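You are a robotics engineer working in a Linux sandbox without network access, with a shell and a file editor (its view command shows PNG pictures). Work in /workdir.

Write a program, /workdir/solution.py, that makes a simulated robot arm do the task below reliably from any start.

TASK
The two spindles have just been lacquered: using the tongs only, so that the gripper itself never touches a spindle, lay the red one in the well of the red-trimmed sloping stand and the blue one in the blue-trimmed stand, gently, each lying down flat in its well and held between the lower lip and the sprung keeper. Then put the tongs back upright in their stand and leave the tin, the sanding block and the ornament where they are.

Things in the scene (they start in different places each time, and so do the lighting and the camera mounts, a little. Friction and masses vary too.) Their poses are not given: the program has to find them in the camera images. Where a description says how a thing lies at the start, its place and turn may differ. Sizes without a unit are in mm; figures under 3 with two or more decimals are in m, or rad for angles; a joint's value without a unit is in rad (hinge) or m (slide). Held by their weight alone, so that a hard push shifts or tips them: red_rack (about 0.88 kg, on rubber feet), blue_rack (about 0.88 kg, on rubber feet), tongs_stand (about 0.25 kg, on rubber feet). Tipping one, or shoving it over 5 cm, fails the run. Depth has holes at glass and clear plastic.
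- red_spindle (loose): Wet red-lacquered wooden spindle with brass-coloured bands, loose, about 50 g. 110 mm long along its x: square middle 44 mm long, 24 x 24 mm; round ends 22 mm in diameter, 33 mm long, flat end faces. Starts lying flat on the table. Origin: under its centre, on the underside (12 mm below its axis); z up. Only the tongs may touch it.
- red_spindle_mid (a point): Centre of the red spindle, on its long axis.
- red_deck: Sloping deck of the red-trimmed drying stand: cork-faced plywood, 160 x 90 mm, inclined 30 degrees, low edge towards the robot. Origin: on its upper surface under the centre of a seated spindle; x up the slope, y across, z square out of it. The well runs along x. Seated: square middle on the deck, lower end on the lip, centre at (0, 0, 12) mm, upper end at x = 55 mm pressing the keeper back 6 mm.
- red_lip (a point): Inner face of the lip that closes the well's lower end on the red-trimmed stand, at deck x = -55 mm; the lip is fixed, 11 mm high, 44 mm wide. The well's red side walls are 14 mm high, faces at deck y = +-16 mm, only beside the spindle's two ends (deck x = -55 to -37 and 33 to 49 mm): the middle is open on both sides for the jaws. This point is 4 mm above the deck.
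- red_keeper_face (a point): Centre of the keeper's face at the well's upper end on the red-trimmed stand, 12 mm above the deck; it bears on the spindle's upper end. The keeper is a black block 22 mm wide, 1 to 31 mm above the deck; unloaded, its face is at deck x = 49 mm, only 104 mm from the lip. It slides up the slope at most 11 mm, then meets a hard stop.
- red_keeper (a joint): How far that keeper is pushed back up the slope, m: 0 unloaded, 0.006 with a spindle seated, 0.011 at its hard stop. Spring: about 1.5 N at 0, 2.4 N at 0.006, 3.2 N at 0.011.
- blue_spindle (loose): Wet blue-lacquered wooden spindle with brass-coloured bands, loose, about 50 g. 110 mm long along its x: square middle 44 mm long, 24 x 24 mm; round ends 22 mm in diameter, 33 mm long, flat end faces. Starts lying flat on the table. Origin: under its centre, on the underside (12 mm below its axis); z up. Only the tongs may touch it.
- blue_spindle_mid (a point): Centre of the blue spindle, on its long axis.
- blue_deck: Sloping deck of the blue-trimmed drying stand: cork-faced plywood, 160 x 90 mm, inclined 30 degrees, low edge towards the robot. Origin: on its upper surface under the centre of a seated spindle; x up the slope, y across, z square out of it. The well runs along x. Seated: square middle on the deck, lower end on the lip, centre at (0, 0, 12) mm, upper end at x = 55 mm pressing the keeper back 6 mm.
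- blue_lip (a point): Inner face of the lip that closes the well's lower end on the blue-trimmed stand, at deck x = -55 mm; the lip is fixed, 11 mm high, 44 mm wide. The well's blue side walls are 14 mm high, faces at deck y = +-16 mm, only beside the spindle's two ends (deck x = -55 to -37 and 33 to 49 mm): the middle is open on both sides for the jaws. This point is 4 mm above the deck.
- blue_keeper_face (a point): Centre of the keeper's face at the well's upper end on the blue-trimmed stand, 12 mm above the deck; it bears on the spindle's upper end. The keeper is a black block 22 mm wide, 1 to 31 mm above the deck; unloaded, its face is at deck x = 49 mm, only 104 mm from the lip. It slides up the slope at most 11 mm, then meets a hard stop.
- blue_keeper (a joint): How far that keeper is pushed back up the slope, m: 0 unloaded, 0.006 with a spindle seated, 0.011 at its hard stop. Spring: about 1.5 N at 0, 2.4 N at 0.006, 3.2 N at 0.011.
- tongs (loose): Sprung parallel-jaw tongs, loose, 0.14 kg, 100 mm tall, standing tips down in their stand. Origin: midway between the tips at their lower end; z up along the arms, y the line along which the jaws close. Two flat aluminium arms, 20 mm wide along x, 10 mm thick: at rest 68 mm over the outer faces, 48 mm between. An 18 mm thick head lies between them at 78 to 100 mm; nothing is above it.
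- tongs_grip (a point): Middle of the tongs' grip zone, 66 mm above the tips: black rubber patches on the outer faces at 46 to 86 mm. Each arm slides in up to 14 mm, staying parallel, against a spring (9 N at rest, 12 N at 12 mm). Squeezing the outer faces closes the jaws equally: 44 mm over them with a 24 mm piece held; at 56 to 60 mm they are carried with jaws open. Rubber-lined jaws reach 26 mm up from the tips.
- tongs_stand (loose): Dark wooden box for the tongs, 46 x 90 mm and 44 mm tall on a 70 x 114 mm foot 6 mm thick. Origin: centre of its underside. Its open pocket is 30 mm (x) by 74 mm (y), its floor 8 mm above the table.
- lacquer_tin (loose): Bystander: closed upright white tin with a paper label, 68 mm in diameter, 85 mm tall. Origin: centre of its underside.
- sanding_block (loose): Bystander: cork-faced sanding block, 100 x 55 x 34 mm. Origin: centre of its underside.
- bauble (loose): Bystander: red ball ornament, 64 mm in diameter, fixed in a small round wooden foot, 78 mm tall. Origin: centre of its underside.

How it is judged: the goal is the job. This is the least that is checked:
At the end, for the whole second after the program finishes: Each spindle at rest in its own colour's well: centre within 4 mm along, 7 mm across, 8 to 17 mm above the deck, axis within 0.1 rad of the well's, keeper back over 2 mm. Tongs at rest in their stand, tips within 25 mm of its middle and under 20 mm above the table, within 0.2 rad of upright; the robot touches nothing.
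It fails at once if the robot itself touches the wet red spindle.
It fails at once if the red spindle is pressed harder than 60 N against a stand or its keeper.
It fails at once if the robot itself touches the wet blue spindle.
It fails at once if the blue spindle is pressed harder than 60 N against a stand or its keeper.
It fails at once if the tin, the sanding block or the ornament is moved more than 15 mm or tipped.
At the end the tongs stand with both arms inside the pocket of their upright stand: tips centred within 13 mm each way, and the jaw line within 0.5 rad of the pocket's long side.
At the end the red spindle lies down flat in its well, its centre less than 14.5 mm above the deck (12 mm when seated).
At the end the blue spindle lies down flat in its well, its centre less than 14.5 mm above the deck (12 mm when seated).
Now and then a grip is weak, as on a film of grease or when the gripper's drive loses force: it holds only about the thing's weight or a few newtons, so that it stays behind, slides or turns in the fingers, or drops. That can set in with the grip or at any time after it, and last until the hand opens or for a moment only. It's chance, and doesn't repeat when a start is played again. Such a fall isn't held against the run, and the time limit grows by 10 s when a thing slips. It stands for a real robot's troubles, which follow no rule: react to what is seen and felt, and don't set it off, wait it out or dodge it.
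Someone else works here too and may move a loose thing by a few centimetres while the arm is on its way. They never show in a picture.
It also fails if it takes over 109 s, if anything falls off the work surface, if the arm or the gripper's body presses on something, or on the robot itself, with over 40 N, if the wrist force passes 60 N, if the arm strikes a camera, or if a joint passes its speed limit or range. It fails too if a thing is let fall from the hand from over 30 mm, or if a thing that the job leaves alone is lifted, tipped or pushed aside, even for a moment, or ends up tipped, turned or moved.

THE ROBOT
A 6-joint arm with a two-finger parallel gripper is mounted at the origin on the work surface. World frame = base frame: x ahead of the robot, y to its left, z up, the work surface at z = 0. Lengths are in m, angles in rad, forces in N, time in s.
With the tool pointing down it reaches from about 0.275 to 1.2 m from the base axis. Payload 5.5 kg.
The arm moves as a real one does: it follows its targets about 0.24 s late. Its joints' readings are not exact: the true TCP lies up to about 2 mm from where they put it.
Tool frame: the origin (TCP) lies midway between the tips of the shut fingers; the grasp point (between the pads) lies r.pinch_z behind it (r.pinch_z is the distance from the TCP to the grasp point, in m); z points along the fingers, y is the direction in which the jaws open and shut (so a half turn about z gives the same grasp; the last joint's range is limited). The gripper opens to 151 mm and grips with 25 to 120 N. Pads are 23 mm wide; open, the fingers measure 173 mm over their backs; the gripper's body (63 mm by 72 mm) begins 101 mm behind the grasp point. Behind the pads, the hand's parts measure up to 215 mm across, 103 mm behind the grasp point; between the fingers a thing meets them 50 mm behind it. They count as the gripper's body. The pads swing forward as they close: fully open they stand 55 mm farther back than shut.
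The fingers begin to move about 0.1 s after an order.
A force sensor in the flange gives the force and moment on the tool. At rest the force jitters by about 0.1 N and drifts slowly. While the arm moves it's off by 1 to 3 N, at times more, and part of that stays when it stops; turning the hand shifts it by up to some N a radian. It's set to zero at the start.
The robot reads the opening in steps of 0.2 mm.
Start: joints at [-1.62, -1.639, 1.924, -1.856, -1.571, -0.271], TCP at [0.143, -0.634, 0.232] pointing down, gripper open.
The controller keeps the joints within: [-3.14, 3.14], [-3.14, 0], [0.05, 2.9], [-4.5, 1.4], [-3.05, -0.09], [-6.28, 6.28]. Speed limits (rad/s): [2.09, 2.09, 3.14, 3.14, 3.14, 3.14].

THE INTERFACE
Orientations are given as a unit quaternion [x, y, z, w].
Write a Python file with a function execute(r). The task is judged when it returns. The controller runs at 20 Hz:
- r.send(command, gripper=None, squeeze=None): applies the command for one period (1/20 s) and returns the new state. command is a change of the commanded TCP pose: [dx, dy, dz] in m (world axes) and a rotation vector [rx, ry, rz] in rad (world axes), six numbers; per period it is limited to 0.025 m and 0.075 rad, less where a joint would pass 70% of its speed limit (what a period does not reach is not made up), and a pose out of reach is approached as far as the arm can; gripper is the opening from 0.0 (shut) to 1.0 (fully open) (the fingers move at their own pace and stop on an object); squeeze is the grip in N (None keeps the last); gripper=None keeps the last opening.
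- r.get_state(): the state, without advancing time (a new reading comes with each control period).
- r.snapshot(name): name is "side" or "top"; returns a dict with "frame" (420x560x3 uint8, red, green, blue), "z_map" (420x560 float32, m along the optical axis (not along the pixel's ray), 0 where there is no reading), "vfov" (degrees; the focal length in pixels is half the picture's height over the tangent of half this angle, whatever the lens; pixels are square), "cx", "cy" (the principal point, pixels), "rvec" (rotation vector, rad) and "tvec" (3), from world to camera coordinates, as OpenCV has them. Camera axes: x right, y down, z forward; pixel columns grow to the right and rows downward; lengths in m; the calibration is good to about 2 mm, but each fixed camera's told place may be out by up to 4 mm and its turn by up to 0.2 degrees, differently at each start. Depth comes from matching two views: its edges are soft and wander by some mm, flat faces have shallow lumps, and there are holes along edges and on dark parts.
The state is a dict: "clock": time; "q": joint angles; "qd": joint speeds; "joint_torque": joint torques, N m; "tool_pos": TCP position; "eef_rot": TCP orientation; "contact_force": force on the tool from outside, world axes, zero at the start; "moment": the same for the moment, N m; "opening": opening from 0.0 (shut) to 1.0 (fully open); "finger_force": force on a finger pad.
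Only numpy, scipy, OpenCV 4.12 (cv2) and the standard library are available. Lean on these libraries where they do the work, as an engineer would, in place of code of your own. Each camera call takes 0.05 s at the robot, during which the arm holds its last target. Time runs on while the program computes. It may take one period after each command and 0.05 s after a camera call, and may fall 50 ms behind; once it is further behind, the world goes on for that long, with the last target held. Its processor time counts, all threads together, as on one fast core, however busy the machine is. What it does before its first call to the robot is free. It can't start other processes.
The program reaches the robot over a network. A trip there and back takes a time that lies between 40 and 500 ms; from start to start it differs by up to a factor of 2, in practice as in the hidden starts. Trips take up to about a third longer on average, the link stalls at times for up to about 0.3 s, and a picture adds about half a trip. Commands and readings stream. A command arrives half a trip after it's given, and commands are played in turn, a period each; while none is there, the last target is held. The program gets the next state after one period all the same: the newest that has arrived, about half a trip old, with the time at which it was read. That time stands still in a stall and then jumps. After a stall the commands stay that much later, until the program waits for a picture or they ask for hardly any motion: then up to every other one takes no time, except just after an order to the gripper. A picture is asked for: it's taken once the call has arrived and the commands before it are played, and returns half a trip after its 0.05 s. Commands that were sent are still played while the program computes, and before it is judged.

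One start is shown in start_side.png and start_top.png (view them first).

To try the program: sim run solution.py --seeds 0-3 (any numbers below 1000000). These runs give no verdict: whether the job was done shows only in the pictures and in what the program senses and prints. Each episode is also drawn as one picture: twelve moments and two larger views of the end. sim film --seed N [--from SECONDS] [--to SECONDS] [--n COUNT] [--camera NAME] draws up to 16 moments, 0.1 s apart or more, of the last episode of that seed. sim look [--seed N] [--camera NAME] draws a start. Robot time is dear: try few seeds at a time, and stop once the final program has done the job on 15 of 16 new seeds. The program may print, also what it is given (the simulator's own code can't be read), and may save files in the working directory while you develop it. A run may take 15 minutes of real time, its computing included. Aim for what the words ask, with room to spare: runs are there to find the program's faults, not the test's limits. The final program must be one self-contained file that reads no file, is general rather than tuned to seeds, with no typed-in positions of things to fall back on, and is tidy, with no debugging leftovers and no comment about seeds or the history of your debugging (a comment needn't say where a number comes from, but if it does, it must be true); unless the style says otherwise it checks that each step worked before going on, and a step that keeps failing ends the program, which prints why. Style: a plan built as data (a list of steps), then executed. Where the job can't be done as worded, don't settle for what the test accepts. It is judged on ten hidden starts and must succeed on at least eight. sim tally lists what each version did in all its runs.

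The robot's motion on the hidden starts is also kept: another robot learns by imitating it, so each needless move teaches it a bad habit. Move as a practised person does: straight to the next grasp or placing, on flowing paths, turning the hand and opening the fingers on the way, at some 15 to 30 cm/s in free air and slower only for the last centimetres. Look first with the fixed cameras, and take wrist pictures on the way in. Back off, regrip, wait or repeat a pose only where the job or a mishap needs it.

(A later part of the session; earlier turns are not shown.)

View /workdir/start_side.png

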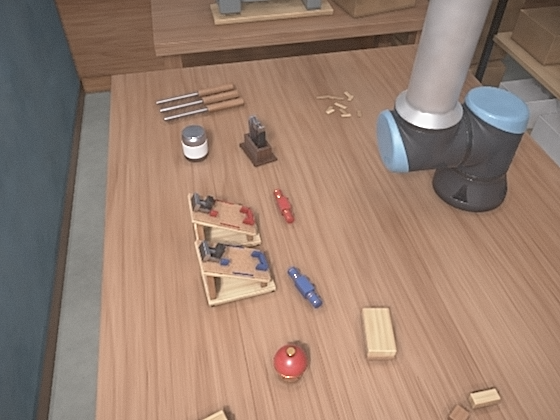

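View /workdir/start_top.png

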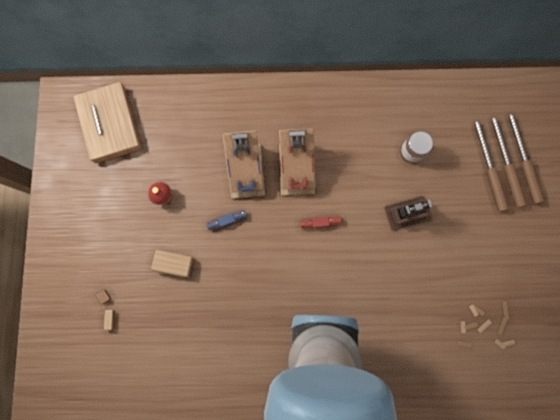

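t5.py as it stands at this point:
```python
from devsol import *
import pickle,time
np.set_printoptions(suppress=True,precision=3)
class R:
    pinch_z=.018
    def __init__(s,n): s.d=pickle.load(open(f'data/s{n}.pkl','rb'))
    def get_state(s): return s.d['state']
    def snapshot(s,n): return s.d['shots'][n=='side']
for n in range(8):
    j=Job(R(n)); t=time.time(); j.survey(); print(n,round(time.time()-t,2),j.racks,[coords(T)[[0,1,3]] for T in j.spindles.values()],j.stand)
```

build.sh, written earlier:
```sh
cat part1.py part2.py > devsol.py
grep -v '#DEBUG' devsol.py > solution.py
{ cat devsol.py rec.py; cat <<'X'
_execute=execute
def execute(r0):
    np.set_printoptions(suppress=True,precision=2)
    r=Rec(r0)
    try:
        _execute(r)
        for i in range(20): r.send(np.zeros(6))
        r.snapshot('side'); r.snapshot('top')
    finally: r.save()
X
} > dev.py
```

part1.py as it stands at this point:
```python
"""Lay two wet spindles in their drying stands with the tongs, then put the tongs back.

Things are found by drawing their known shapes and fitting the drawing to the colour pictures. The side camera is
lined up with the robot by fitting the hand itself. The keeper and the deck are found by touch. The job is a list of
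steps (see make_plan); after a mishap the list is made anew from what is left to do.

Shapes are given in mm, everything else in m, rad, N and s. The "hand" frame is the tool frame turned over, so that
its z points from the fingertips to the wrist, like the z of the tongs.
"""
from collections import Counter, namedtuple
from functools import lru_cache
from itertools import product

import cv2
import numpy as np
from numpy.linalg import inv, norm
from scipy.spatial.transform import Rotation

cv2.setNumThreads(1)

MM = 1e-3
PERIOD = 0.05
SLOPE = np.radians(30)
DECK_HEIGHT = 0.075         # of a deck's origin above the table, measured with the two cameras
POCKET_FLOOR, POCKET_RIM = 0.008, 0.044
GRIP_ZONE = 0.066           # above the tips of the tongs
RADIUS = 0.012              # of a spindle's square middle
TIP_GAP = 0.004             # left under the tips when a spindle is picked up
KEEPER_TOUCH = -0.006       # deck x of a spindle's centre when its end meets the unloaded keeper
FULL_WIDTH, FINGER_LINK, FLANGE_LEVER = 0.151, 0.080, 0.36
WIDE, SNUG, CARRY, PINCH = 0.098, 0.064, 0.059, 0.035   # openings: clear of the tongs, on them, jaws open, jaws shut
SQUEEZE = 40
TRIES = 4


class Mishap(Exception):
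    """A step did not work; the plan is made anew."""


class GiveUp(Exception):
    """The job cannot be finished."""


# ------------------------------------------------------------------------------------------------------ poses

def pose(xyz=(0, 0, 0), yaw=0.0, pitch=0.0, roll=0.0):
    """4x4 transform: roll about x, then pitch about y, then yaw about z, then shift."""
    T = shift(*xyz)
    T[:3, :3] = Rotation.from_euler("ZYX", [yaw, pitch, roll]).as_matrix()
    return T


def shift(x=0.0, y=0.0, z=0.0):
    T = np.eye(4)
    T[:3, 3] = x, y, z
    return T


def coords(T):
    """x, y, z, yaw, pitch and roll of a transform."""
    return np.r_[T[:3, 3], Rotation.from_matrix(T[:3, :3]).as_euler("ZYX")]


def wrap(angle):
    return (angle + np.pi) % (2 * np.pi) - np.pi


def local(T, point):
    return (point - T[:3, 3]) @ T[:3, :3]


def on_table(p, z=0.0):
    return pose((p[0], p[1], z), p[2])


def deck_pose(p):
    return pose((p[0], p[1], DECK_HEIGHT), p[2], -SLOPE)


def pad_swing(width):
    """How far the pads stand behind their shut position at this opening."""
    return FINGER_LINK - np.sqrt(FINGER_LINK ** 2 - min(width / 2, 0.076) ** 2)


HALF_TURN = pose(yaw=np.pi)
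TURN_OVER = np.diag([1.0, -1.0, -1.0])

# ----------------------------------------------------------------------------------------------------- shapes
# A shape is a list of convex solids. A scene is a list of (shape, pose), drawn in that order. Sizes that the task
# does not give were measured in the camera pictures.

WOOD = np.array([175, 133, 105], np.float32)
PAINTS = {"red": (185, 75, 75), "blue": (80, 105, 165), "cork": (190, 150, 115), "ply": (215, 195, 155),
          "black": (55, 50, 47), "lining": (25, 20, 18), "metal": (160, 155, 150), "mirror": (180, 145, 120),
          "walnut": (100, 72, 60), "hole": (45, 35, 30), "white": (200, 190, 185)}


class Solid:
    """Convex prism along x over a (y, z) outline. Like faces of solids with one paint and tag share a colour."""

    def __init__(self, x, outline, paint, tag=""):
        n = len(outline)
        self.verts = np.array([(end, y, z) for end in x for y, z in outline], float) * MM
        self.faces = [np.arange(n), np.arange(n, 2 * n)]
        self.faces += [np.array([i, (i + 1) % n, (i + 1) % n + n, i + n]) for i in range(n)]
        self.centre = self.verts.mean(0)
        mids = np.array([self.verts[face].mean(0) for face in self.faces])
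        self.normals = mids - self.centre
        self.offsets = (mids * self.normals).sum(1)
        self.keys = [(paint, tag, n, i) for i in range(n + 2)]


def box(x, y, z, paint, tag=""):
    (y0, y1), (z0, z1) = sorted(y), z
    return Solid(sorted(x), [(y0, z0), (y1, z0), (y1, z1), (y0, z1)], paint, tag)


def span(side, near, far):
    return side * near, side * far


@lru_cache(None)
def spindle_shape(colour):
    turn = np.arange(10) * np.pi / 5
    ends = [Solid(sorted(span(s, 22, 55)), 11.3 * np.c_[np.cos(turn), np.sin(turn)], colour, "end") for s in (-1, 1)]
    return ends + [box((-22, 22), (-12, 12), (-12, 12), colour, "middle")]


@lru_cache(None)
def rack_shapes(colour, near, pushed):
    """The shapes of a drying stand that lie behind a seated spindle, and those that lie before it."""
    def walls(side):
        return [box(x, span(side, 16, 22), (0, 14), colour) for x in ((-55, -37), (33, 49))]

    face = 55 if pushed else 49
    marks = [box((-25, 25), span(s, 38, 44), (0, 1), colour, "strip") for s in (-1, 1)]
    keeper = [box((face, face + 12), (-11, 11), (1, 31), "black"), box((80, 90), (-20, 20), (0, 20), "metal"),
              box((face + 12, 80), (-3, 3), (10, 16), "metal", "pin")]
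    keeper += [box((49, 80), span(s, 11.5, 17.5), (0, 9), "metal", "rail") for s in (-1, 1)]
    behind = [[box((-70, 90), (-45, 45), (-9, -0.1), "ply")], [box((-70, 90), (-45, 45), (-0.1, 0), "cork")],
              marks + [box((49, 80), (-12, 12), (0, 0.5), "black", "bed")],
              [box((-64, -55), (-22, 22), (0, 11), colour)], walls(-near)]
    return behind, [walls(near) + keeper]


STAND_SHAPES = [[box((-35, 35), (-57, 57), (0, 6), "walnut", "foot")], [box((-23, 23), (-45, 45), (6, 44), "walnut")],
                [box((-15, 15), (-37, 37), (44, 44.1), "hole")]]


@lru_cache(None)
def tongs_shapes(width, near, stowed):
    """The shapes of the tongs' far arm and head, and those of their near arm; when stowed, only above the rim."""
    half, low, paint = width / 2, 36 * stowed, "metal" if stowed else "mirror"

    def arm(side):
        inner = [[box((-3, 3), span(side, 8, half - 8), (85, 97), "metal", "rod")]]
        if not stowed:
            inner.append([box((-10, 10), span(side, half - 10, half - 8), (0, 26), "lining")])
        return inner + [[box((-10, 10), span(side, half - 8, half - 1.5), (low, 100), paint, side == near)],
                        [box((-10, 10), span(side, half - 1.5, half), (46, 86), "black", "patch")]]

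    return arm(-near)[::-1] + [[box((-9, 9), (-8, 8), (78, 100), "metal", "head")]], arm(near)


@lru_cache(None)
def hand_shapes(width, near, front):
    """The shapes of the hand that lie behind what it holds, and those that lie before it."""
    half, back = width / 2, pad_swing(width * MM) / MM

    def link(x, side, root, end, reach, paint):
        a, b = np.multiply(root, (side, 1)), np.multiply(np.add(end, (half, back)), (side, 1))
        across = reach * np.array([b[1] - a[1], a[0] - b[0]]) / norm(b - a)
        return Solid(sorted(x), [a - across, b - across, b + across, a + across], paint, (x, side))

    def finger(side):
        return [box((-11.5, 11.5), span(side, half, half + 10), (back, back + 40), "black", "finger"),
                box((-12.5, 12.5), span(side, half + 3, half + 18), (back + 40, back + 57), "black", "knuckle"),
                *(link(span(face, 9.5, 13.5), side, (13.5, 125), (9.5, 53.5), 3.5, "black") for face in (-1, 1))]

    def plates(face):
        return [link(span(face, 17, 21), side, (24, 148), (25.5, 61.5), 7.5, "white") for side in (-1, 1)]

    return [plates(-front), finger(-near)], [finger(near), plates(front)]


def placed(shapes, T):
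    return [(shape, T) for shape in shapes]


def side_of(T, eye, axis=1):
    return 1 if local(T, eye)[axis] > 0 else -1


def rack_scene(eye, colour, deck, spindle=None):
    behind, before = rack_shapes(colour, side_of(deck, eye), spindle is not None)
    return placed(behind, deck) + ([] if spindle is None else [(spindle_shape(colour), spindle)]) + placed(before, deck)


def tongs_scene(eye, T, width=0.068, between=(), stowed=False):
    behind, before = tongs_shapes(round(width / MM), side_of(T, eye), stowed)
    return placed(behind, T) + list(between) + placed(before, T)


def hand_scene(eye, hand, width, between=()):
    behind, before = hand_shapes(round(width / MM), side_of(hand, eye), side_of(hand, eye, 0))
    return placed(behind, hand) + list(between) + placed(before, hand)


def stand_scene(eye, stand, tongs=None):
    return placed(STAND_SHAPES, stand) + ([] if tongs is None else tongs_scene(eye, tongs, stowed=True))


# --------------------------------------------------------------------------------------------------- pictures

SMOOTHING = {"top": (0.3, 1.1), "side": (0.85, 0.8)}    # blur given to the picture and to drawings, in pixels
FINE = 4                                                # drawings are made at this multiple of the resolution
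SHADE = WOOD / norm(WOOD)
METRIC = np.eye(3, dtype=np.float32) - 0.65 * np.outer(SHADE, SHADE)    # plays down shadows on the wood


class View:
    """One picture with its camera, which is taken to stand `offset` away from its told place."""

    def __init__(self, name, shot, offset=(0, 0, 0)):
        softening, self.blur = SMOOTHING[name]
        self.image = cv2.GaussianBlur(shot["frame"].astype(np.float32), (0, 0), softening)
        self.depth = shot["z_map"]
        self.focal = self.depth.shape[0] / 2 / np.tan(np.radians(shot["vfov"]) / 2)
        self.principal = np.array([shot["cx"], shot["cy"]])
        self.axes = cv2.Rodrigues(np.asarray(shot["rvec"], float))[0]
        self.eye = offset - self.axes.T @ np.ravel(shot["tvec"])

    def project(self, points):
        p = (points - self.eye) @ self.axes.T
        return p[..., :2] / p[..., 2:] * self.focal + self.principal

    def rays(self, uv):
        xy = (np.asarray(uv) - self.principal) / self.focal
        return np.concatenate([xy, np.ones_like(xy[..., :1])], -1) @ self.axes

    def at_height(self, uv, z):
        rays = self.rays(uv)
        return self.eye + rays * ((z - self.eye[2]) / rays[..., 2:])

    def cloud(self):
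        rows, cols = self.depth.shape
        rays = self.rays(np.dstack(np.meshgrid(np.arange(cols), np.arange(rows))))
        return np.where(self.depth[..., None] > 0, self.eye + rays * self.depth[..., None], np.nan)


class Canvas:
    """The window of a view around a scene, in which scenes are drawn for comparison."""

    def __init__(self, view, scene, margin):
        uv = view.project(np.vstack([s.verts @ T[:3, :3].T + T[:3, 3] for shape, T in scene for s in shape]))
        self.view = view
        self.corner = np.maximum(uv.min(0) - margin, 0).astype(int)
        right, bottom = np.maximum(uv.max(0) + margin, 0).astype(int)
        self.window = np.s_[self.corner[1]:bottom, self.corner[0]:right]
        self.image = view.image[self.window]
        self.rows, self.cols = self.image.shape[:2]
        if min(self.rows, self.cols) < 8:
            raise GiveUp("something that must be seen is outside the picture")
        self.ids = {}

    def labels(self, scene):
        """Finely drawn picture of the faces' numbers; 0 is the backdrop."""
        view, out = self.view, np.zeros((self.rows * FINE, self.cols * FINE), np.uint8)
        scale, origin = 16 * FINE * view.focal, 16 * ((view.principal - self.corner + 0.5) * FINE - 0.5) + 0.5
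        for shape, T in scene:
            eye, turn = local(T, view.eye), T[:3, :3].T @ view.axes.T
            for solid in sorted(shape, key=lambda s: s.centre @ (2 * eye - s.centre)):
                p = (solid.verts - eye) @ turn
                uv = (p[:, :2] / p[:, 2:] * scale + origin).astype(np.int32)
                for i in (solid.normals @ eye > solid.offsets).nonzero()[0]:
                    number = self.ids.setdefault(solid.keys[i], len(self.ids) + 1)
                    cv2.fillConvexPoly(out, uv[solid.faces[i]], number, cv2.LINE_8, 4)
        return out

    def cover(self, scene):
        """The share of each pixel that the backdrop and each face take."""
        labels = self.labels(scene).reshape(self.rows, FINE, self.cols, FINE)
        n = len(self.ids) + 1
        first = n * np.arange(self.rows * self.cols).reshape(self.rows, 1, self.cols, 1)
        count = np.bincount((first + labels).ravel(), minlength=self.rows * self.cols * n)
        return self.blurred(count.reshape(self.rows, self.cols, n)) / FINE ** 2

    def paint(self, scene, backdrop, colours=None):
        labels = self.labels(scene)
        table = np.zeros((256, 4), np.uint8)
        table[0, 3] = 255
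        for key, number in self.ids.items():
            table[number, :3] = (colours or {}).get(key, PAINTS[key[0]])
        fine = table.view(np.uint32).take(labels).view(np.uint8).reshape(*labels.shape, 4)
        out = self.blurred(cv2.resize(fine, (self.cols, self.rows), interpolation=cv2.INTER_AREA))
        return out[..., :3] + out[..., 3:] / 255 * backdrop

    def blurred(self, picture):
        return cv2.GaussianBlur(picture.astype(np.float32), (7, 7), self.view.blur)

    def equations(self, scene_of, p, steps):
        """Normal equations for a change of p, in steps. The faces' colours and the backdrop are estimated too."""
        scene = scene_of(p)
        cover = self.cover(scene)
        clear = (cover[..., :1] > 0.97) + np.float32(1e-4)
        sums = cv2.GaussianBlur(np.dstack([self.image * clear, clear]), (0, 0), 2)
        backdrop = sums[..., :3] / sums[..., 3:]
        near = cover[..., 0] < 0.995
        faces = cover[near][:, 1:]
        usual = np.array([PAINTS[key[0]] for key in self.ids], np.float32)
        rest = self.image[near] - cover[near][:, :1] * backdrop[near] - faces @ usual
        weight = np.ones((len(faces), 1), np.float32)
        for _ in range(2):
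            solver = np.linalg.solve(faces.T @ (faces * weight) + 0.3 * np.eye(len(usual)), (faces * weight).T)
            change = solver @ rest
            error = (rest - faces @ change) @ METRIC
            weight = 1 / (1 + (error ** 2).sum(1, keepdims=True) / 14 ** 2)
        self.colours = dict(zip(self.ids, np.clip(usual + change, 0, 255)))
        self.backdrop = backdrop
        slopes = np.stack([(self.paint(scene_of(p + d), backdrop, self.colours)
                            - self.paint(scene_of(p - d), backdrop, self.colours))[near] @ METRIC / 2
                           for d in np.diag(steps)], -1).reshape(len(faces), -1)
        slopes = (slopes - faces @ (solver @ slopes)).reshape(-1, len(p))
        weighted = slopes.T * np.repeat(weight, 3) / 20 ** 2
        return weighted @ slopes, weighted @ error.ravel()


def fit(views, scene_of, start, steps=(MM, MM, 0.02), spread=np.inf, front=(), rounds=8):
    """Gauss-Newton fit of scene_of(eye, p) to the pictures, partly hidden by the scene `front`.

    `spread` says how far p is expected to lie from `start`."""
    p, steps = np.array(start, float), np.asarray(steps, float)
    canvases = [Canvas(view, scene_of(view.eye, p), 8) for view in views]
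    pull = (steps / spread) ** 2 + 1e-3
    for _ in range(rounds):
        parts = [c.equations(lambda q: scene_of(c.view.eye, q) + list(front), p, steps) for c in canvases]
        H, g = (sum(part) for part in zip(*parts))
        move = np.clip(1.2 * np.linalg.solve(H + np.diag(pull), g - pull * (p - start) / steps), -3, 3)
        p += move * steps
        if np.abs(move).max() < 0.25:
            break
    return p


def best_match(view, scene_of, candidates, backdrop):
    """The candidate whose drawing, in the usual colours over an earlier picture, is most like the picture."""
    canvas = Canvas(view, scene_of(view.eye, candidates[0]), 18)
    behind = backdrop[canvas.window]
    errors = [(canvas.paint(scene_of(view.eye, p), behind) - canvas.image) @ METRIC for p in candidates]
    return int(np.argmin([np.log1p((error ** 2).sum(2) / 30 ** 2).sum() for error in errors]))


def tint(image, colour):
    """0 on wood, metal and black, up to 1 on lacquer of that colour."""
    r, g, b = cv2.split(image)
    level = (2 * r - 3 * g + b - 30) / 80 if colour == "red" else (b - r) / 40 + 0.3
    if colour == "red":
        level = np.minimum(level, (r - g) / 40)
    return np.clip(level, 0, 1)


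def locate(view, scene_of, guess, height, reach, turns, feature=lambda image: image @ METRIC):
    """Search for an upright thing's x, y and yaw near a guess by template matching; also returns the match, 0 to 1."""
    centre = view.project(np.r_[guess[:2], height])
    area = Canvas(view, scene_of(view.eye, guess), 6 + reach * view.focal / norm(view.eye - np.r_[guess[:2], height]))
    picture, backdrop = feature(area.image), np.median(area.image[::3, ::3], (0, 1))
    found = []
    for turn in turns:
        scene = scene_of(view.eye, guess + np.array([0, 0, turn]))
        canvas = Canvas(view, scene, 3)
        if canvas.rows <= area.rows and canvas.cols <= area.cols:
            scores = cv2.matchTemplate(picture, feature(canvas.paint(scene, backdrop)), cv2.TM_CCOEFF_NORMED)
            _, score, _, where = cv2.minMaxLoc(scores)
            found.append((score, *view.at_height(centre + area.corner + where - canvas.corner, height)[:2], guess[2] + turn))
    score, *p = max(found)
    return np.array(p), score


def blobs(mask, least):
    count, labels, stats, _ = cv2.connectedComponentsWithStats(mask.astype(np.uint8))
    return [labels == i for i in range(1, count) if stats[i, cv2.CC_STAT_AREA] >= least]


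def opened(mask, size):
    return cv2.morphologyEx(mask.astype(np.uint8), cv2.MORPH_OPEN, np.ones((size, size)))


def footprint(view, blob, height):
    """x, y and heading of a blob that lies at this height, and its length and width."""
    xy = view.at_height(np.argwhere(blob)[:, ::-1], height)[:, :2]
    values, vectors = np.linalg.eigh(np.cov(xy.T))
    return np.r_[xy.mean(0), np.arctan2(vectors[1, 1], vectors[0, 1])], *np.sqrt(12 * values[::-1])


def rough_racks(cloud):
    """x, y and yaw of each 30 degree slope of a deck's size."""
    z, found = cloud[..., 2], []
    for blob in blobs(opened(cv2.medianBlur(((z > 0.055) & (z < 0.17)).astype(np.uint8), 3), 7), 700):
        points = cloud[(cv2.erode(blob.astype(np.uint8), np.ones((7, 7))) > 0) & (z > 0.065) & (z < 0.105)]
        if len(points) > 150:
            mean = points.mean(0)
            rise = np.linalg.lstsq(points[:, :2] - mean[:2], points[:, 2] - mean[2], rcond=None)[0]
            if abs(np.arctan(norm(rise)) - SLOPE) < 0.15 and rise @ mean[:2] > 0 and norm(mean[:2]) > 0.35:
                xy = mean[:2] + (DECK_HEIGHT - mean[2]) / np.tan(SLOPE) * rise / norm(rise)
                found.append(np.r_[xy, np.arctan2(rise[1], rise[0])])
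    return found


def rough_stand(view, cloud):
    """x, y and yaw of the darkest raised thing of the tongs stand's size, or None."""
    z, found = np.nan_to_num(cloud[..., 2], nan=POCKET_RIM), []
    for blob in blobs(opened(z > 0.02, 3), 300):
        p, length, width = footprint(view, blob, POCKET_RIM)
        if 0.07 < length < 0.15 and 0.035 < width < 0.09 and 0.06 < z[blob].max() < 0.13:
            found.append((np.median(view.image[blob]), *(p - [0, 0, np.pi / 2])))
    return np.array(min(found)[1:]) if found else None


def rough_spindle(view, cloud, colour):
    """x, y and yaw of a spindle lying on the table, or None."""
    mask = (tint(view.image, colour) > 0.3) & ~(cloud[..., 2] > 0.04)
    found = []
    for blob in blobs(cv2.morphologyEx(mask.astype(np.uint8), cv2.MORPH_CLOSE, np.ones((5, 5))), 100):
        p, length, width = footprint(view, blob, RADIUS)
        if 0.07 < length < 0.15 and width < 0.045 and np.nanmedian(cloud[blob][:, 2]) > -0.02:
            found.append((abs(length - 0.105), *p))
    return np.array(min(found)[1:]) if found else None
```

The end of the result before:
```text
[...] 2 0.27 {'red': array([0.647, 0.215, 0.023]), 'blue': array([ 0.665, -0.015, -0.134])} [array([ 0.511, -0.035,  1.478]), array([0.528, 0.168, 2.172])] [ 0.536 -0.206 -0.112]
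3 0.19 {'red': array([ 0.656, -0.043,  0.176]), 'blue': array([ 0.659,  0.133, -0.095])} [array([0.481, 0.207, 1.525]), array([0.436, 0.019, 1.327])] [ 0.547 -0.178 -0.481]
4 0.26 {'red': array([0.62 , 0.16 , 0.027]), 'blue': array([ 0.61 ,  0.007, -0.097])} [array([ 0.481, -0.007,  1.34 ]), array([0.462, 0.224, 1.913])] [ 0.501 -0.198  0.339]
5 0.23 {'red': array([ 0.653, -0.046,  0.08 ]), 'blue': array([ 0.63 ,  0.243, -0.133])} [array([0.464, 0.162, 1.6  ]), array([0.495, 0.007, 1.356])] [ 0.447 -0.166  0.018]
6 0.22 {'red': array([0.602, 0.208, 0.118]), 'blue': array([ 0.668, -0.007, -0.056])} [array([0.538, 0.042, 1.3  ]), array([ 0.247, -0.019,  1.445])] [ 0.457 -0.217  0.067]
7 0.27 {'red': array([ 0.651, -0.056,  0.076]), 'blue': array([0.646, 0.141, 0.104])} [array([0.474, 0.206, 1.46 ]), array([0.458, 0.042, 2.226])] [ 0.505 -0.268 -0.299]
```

```bash
cd /workdir; python3 - <<'E'
s=open('part1.py').read()
a=s.index("    level = (2 * r"); b=s.index("def locate")
s=s[:a]+'''    level = np.minimum((2 * r - 5 * g + 3 * b - 40) / 80, (r - g) / 40) if colour == "red" else (b - r) / 40 + 0.3
    return np.clip(level, 0, 1)


'''+s[b:]
s=s.replace('''    mask = (tint(view.image, colour) > 0.3) & ~(cloud[..., 2] > 0.04)
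''','''    level = tint(view.image, colour)
    mask = (level > 0.3) & (np.abs(cloud[..., 2] - RADIUS) < 0.03)
''').replace('''        if 0.07 < length < 0.15 and width < 0.045 and np.nanmedian(cloud[blob][:, 2]) > -0.02:
            found.append((abs(length - 0.105), *p))
    return np.array(min(found)[1:]) if found else None''','''        if 0.07 < length < 0.15 and 0.012 < width < 0.045:
            found.append((level[blob].sum(), *p))
    print("  ", colour, np.round(found, 3).tolist())  #DEBUG
    return np.array(max(found)[1:]) if found else None''')
open('part1.py','w').write(s)
E
sh build.sh; OMP_NUM_THREADS=1 python3 t5.py; sim run dev.py --seeds 1-3
```

```text
   red [[215.829, 0.509, 0.173, 1.845]]
   blue [[274.752, 0.425, 0.051, 2.006]]
0 0.26 {'red': array([0.647, 0.141, 0.015]), 'blue': array([0.644, 0.002, 0.063])} [array([0.506, 0.173, 1.843]), array([0.422, 0.052, 2.001])] [ 0.463 -0.229 -0.398]
   red [[203.068, 0.495, -0.047, 1.486]]
   blue [[286.946, 0.427, 0.135, 1.165]]
1 0.22 {'red': array([ 0.655, -0.061,  0.277]), 'blue': array([ 0.592,  0.151, -0.024])} [array([ 0.496, -0.05 ,  1.468]), array([0.428, 0.133, 1.16 ])] [ 0.498 -0.249  0.306]
   red [[224.708, 0.511, -0.039, 1.479]]
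   blue [[216.486, 0.528, 0.165, 2.177]]
2 0.24 {'red': array([0.647, 0.215, 0.023]), 'blue': array([ 0.665, -0.015, -0.134])} [array([ 0.511, -0.035,  1.475]), array([0.528, 0.168, 2.172])] [ 0.536 -0.206 -0.112]
   red [[227.022, 0.484, 0.207, 1.537]]
   blue [[262.42, 0.437, 0.017, 1.318]]
3 0.19 {'red': array([ 0.656, -0.043,  0.176]), 'blue': array([ 0.659,  0.133, -0.095])} [array([0.481, 0.207, 1.524]), array([0.436, 0.019, 1.327])] [ 0.547 -0.178 -0.481]
   red [[210.71, 0.478, -0.011, 1.316]]
   blue [[269.016, 0.461, 0.224, 1.91]]
4 0.25 {'red': array([0.62 , 0.16 , 0.027]), 'blue': array([ 0.61 ,  0.007, -0.097])} [array([ 0.481, -0.007,  1.34 ]), array([0.462, 0.224, 1.913])] [ 0.501 -0.198  0.339]
   red [[157.738, 0.463, 0.163, 1.603]]
   blue [[272.079, 0.494, 0.005, 1.348]]
5 0.22 {'red': array([ 0.653, -0.046,  0.08 ]), 'blue': array([ 0.63 ,  0.243, -0.133])} [array([0.464, 0.162, 1.6  ]), array([0.495, 0.007, 1.356])] [ 0.447 -0.166  0.018]
   red [[133.672, 0.539, 0.043, 1.315]]
   blue [[206.771, 0.406, 0.12, 1.207]]
6 0.2 {'red': array([0.602, 0.208, 0.118]), 'blue': array([ 0.668, -0.007, -0.056])} [array([0.538, 0.042, 1.299]), array([0.407, 0.122, 1.195])] [ 0.457 -0.217  0.067]
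   red [[72.069, 0.601, 0.374, -2.786], [231.919, 0.474, 0.204, 1.454]]
   blue [[255.569, 0.457, 0.041, 2.233]]
7 0.27 {'red': array([ 0.651, -0.056,  0.076]), 'blue': array([0.646, 0.141, 0.104])} [array([0.474, 0.206, 1.46 ]), array([0.458, 0.042, 2.226])] [ 0.505 -0.268 -0.299]
seed 1: ran (52.61 s, 2.38 s of it while the program computed)
  peaks (forces smoothed over 0.04 s; joint_speed as a share of its limit): {'wrist_N': 18.08, 'joint_speed': 0.43}
  printed:
      0.0 s: find the things
       red [[203.068, 0.495, -0.047, 1.486]]
       blue [[286.946, 0.427, 0.135, 1.165]]
      0.5 s: take the tongs
      travel rise 0.0
      look [ 1.4  0.2 -0.5] [ 1.3 -0.7  0.   0.   0.   0.   0.   0. ] 4.29
      stand 0.72 [  2.9  -1.3 -13.9] [  1.1   4.2 -13.9]
      6.0 s: pick up the red spindle
      travel rise 0.0
      look [ 1.3 -0.  -0.3] [-0.   0.3  0.5  1.4 78.9  0.   0.   0. ] 8.8
      spindle 0.8 [  2.2  -2.2 -13.3] [  0.6   2.2 -13.3]
      bite 0.041733275862068965 [-5.4  3.6 21.6]
     10.5 s: lay the red spindle in its well
      travel rise 0.0
      look [ 2.8 -0.7  0.1] [ 1.6  0.4  2.5 -0.1 35.4 -2.4  0.3 34.1] 13.03
      rack [ 4.1 -3.5  0.6]
      touch -6.7 0.7 [ 1.51  0.   27.  ] 0.4
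      landed True [ 0.08  0.23 12.79] 3.9971904492375927 [-3.48  0.89  4.22]
     17.4 s: pick up the blue spindle
      travel rise 0.01
      look [ 1.3 -0.2 -0.1] [ -1.6  -0.2   2.7   5.6 147.8   0.    0.    0. ] 20.38
     20.4 s: the tongs have shifted in the fingers
     20.4 s: put the tongs down to grip them anew
      travel rise 0.0
      look [ 1.7 -0.5  0.1] [ 0.4  0.3  2.4 -0.3 30.4  0.   0.   0. ] 23.51
      stand 0.92 [-0.7 -2.9 -4.4] [-0.7 -2.9 -4.4]
      seat red [-1.  -0.1  0.5]
     26.6 s: take the tongs
      look [ 1.1 -0.8  0.6] [-0.5  0.7  0.   0.   0.   0.   0.   0. ] 27.98
      stand 0.73 [-0.6  0.6  9.3] [0.5 5.3 9.3]
     29.7 s: pick up the blue spindle
      travel rise 0.0
      look [ 1.1 -0.2 -0. ] [-0.1 -0.9 -0.5  2.1 42.2  0.   0.   0. ] 32.98
      spindle 0.9 [ 2.9 -2.9 -1.9] [-0.7  1.3 -1.9]
      bite 0.041551034482758625 [-1.8  0.4  7. ]
     34.7 s: lay the blue spindle in its well
      travel rise 0.0
      look [ 2.7 -0.3 -0.3] [ 1.5 -0.4  1.6  0.2 11.  -3.2  0.5 28.3] 37.26
      rack [ 3.9 -2.7  1.7]
      touch -6.0 0.9 [ 2.63 -0.   27.  ] 0.4
      landed True [ 0.63  0.04 11.89] 4.261452683407135 [-2.57  0.24  5.35]
     42.1 s: put the tongs back
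      travel rise 0.01
      look [ 1.8 -0.4 -0. ] [-0.8  0.3  0.9  0.3  2.2  0.   0.   0. ] 45.18
      stand 0.92 [ 0.5 -0.8 -7.3] [-2.3 -0.1 -7.3]
      seat blue [-0.3 -0.7 -1. ]
      seat red [-0.6 -0.  -1. ]
     48.0 s: withdraw
      look [ 0.9 -0.7  0.6] [-0.8  0.9  0.   0.   0.   0.   0.   0. ] 49.55
      tongs [-0.3  4.4 28.6]
    done
    saved data/run_24963_4840.pkl
seed 2: ran (37.79 s, 1.75 s of it while the program computed)
  peaks (forces smoothed over 0.04 s; joint_speed as a share of its limit): {'wrist_N': 16.61, 'joint_speed': 0.49}; upsets: ['red_spindle was moved 19 mm at 5.0 s']
  printed:
      0.0 s: find the things
       red [[224.708, 0.511, -0.039, 1.479]]
       blue [[216.486, 0.528, 0.165, 2.177]]
      0.4 s: take the tongs
      travel rise 0.0
      look [-5.3 -2.1  3.2] [-4.9  4.4  0.   0.   0.   0.   0.   0. ] 4.18
      stand 0.69 [-4.4 -2.3  5.5] [ 1.2 -3.2  5.5]
      5.8 s: pick up the red spindle
      travel rise 0.0
      look [-5.7 -2.2  3.4] [ -0.4   0.2  -0.9  -2.  -99.    0.    0.    0. ] 8.7
      spindle 0.82 [ 12.2 -10.6   7. ] [ 0.7 -0.8  7. ]
      look [-5.3 -2.3  3.3] [ 0.4 -0.1 -1.5 -4.  -3.8  0.   0.   0. ] 10.0
      spindle 0.89 [ 0.5  0.2 -9.6] [ 0.5  0.2 -9.6]
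      bite 0.04118655172413794 [ 1.2 -0.   8. ]
     11.6 s: lay the red spindle in its well
      travel rise 0.0
      look [-4.  -2.4  3.2] [ 1.3 -0.2 -1.6 -3.3  6.1  1.  -1.1 -8.4] 14.61
      rack [-3.  -1.6  1.6]
      touch -5.0 0.9 [ 4.05  0.   27.  ] 0.35000000000000003
      landed True [ 1.69 -0.01 13.22] 3.5978044842219097 [-3.61 -0.66  4.46]
     18.4 s: pick up the blue spindle
      travel rise 0.01
      look [-4.3 -1.5  2.3] [-0.4 -1.2 -2.8 -1.6 18.7  0.   0.   0. ] 20.75
      spindle 0.8 [-3.  -0.5 -9.3] [-0.1  2.1 -9.3]
      bite 0.04136879310344828 [ 1.  -0.2  8.6]
     22.1 s: lay the blue spindle in its well
      travel rise 0.0
      look [-4.4 -2.6  3.5] [ 0.1  1.6 -1.4 -2.6  5.6 -4.5 -0.1 14.3] 24.67
      rack [-3.4 -3.6  0.5]
      touch -6.0 1.2 [ 1.82 -0.   27.  ] 0.35000000000000003
      landed True [ 0.64  0.1  12.71] 3.803482515447209 [-3.55  0.72  4.45]
     28.5 s: put the tongs back
      travel rise 0.01
      look [-5.6 -2.1  3.2] [ -1.3  -0.5  -1.8  -2.1 -13.1   0.    0.    0. ] 30.85
      stand 0.87 [-0.5 -1.3 -3.3] [-0.5 -1.3 -3.3]
      seat blue [ 1.1 -0.1 -3.6]
      seat red [ 0.2 -0.5 -5.7]
     33.5 s: withdraw
      look [-5.5 -2.5  3.6] [0.1 0.6 0.  0.  0.  0.  0.  0. ] 34.93
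      tongs [1.4 5.8 7.5]
    done
    saved data/run_24952_4841.pkl
seed 3: ran (67.06 s, 3.04 s of it while the program computed)
  peaks (forces smoothed over 0.04 s; joint_speed as a share of its limit): {'wrist_N': 16.78, 'joint_speed': 0.5}; upsets: ['red_spindle was moved 25 mm at 7.8 s']
  printed:
      0.0 s: find the things
       red [[227.022, 0.484, 0.207, 1.537]]
       blue [[262.42, 0.437, 0.017, 1.318]]
      0.5 s: take the tongs
      travel rise 0.0
      look [ 2.2  1.7 -2.3] [ 1.8 -3.1  0.   0.   0.   0.   0.   0. ] 4.36
      stand 0.66 [ 1.8  4.4 10. ] [  -0.9    4.9 -140. ]
      6.1 s: pick up the blue spindle
      travel rise 0.0
      look [ 2.   1.1 -1.6] [ -0.    1.   -0.4  -1.7 -33.3   0.    0.    0. ] 9.03
      spindle 0.87 [2.4 3.8 9.7] [1.5 0.2 9.7]
      bite 0.04136879310344828 [-3.2  0.1  6.8]
     10.5 s: lay the blue spindle in its well
      travel rise 0.0
      look [ 2.4  0.5 -1. ] [  0.4   0.8   0.6  -2.7 -29.5   0.2   0.   -0.6] 13.42
      rack [ 1.7  2.7 -0.9]
      touch -4.9 0.7 [ 3.88  0.   27.  ] 0.45
      landed True [ 1.68  0.   12.21] 4.4075889534585375 [-3.22  0.45  6.38]
     18.3 s: pick up the red spindle
      travel rise 0.01
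      look [ 1.7  0.4 -0.8] [ -0.7   0.3   0.7   8.8 101.4   0.    0.    0. ] 21.33
     21.3 s: the tongs have shifted in the fingers
     21.3 s: put the tongs down to grip them anew
      travel rise 0.0
      look [ 1.9  0.9 -1.5] [  0.2  -0.9   0.1   2.1 -28.6   0.    0.    0. ] 24.6
      stand 0.76 [ -1.4  -4.4 -10. ] [  1.3  -4.8 -10. ]
      seat blue [1.6 0.4 6.3]
     27.7 s: take the tongs
      look [ 1.8  0.6 -1.1] [-0.1  0.5  0.   0.   0.   0.   0.   0. ] 29.12
      stand 0.66 [-0.2  1.6  5.2] [   0.5    6.  -144.8]
     30.8 s: pick up the red spindle
      travel rise 0.0
      look [ 1.6  0.5 -1. ] [ -0.2   0.2  -0.1   7.  126.2   0.    0.    0. ] 34.18
     34.2 s: the tongs have shifted in the fingers
     34.2 s: put the tongs down to grip them anew
      travel rise 0.0
      look [ 1.9  0.9 -1.5] [ 0.3 -0.7 -1.   1.  -1.1  0.   0.   0. ] 37.44
      stand 0.78 [ 0.4 -1.3 -7.8] [ 3.1 -1.8 -7.8]
      seat blue [1.7 0.5 5.7]
     40.5 s: take the tongs
      look [ 1.8  0.7 -1.2] [-0.1  0.3  0.   0.   0.   0.   0.   0. ] 41.89
      stand 0.66 [0.1 1.6 7.1] [  -1.8    6.5 -142.9]
     43.6 s: pick up the red spindle
      travel rise 0.0
      look [ 1.6  0.6 -1. ] [ -0.2   0.3  -0.1   6.4 110.7   0.    0.    0. ] 46.96
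      spindle 0.93 [-10.5  24.1   6.6] [ 1.3 -1.2  6.6]
      look [ 1.2  0.5 -0.8] [ -0.4   0.2  -0.2  -0.8 -33.2   0.    0.    0. ] 48.4
      spindle 0.88 [ 0.7 -0.3 34.4] [ 1.4  2.4 34.4]
      bite 0.04136879310344828 [-2.  -0.6  6.8]
     50.2 s: lay the red spindle in its well
      travel rise 0.0
      look [ 2.2  0.3 -0.8] [  1.   -0.    0.4  -0.3  -2.8   2.3  -0.2 -16.2] 53.32
      rack [1.5 1.8 1. ]
      touch -6.1 1.0 [ 1.96  0.   27.  ] 0.4
      landed True [ 0.78  0.21 13.82] 3.829604197378942 [-3.39 -0.27  3.66]
     57.1 s: put the tongs back
      travel rise 0.01
      look [ 2.   1.3 -1.9] [-0.3 -1.5 -0.3  0.7 10.9  0.   0.   0. ] 59.52
      stand 0.81 [ 0.2 -0.2 -7.1] [ 2.9 -0.7 -7.1]
      seat blue [1.8 0.9 7. ]
      seat red [1.  0.6 9.5]
     62.4 s: withdraw
      look [ 1.9  0.8 -1.3] [-0.   0.9  0.   0.   0.   0.   0.   0. ] 63.93
      tongs [-4.7  2.3 42.5]
    done
    saved data/run_24973_4843.pkl
seed 1 drawn, picture: /workdir/pics/film_12_1.png
seed 2 drawn, picture: /workdir/pics/film_12_2.png
seed 3 drawn, picture: /workdir/pics/film_12_3.png
3 run
```

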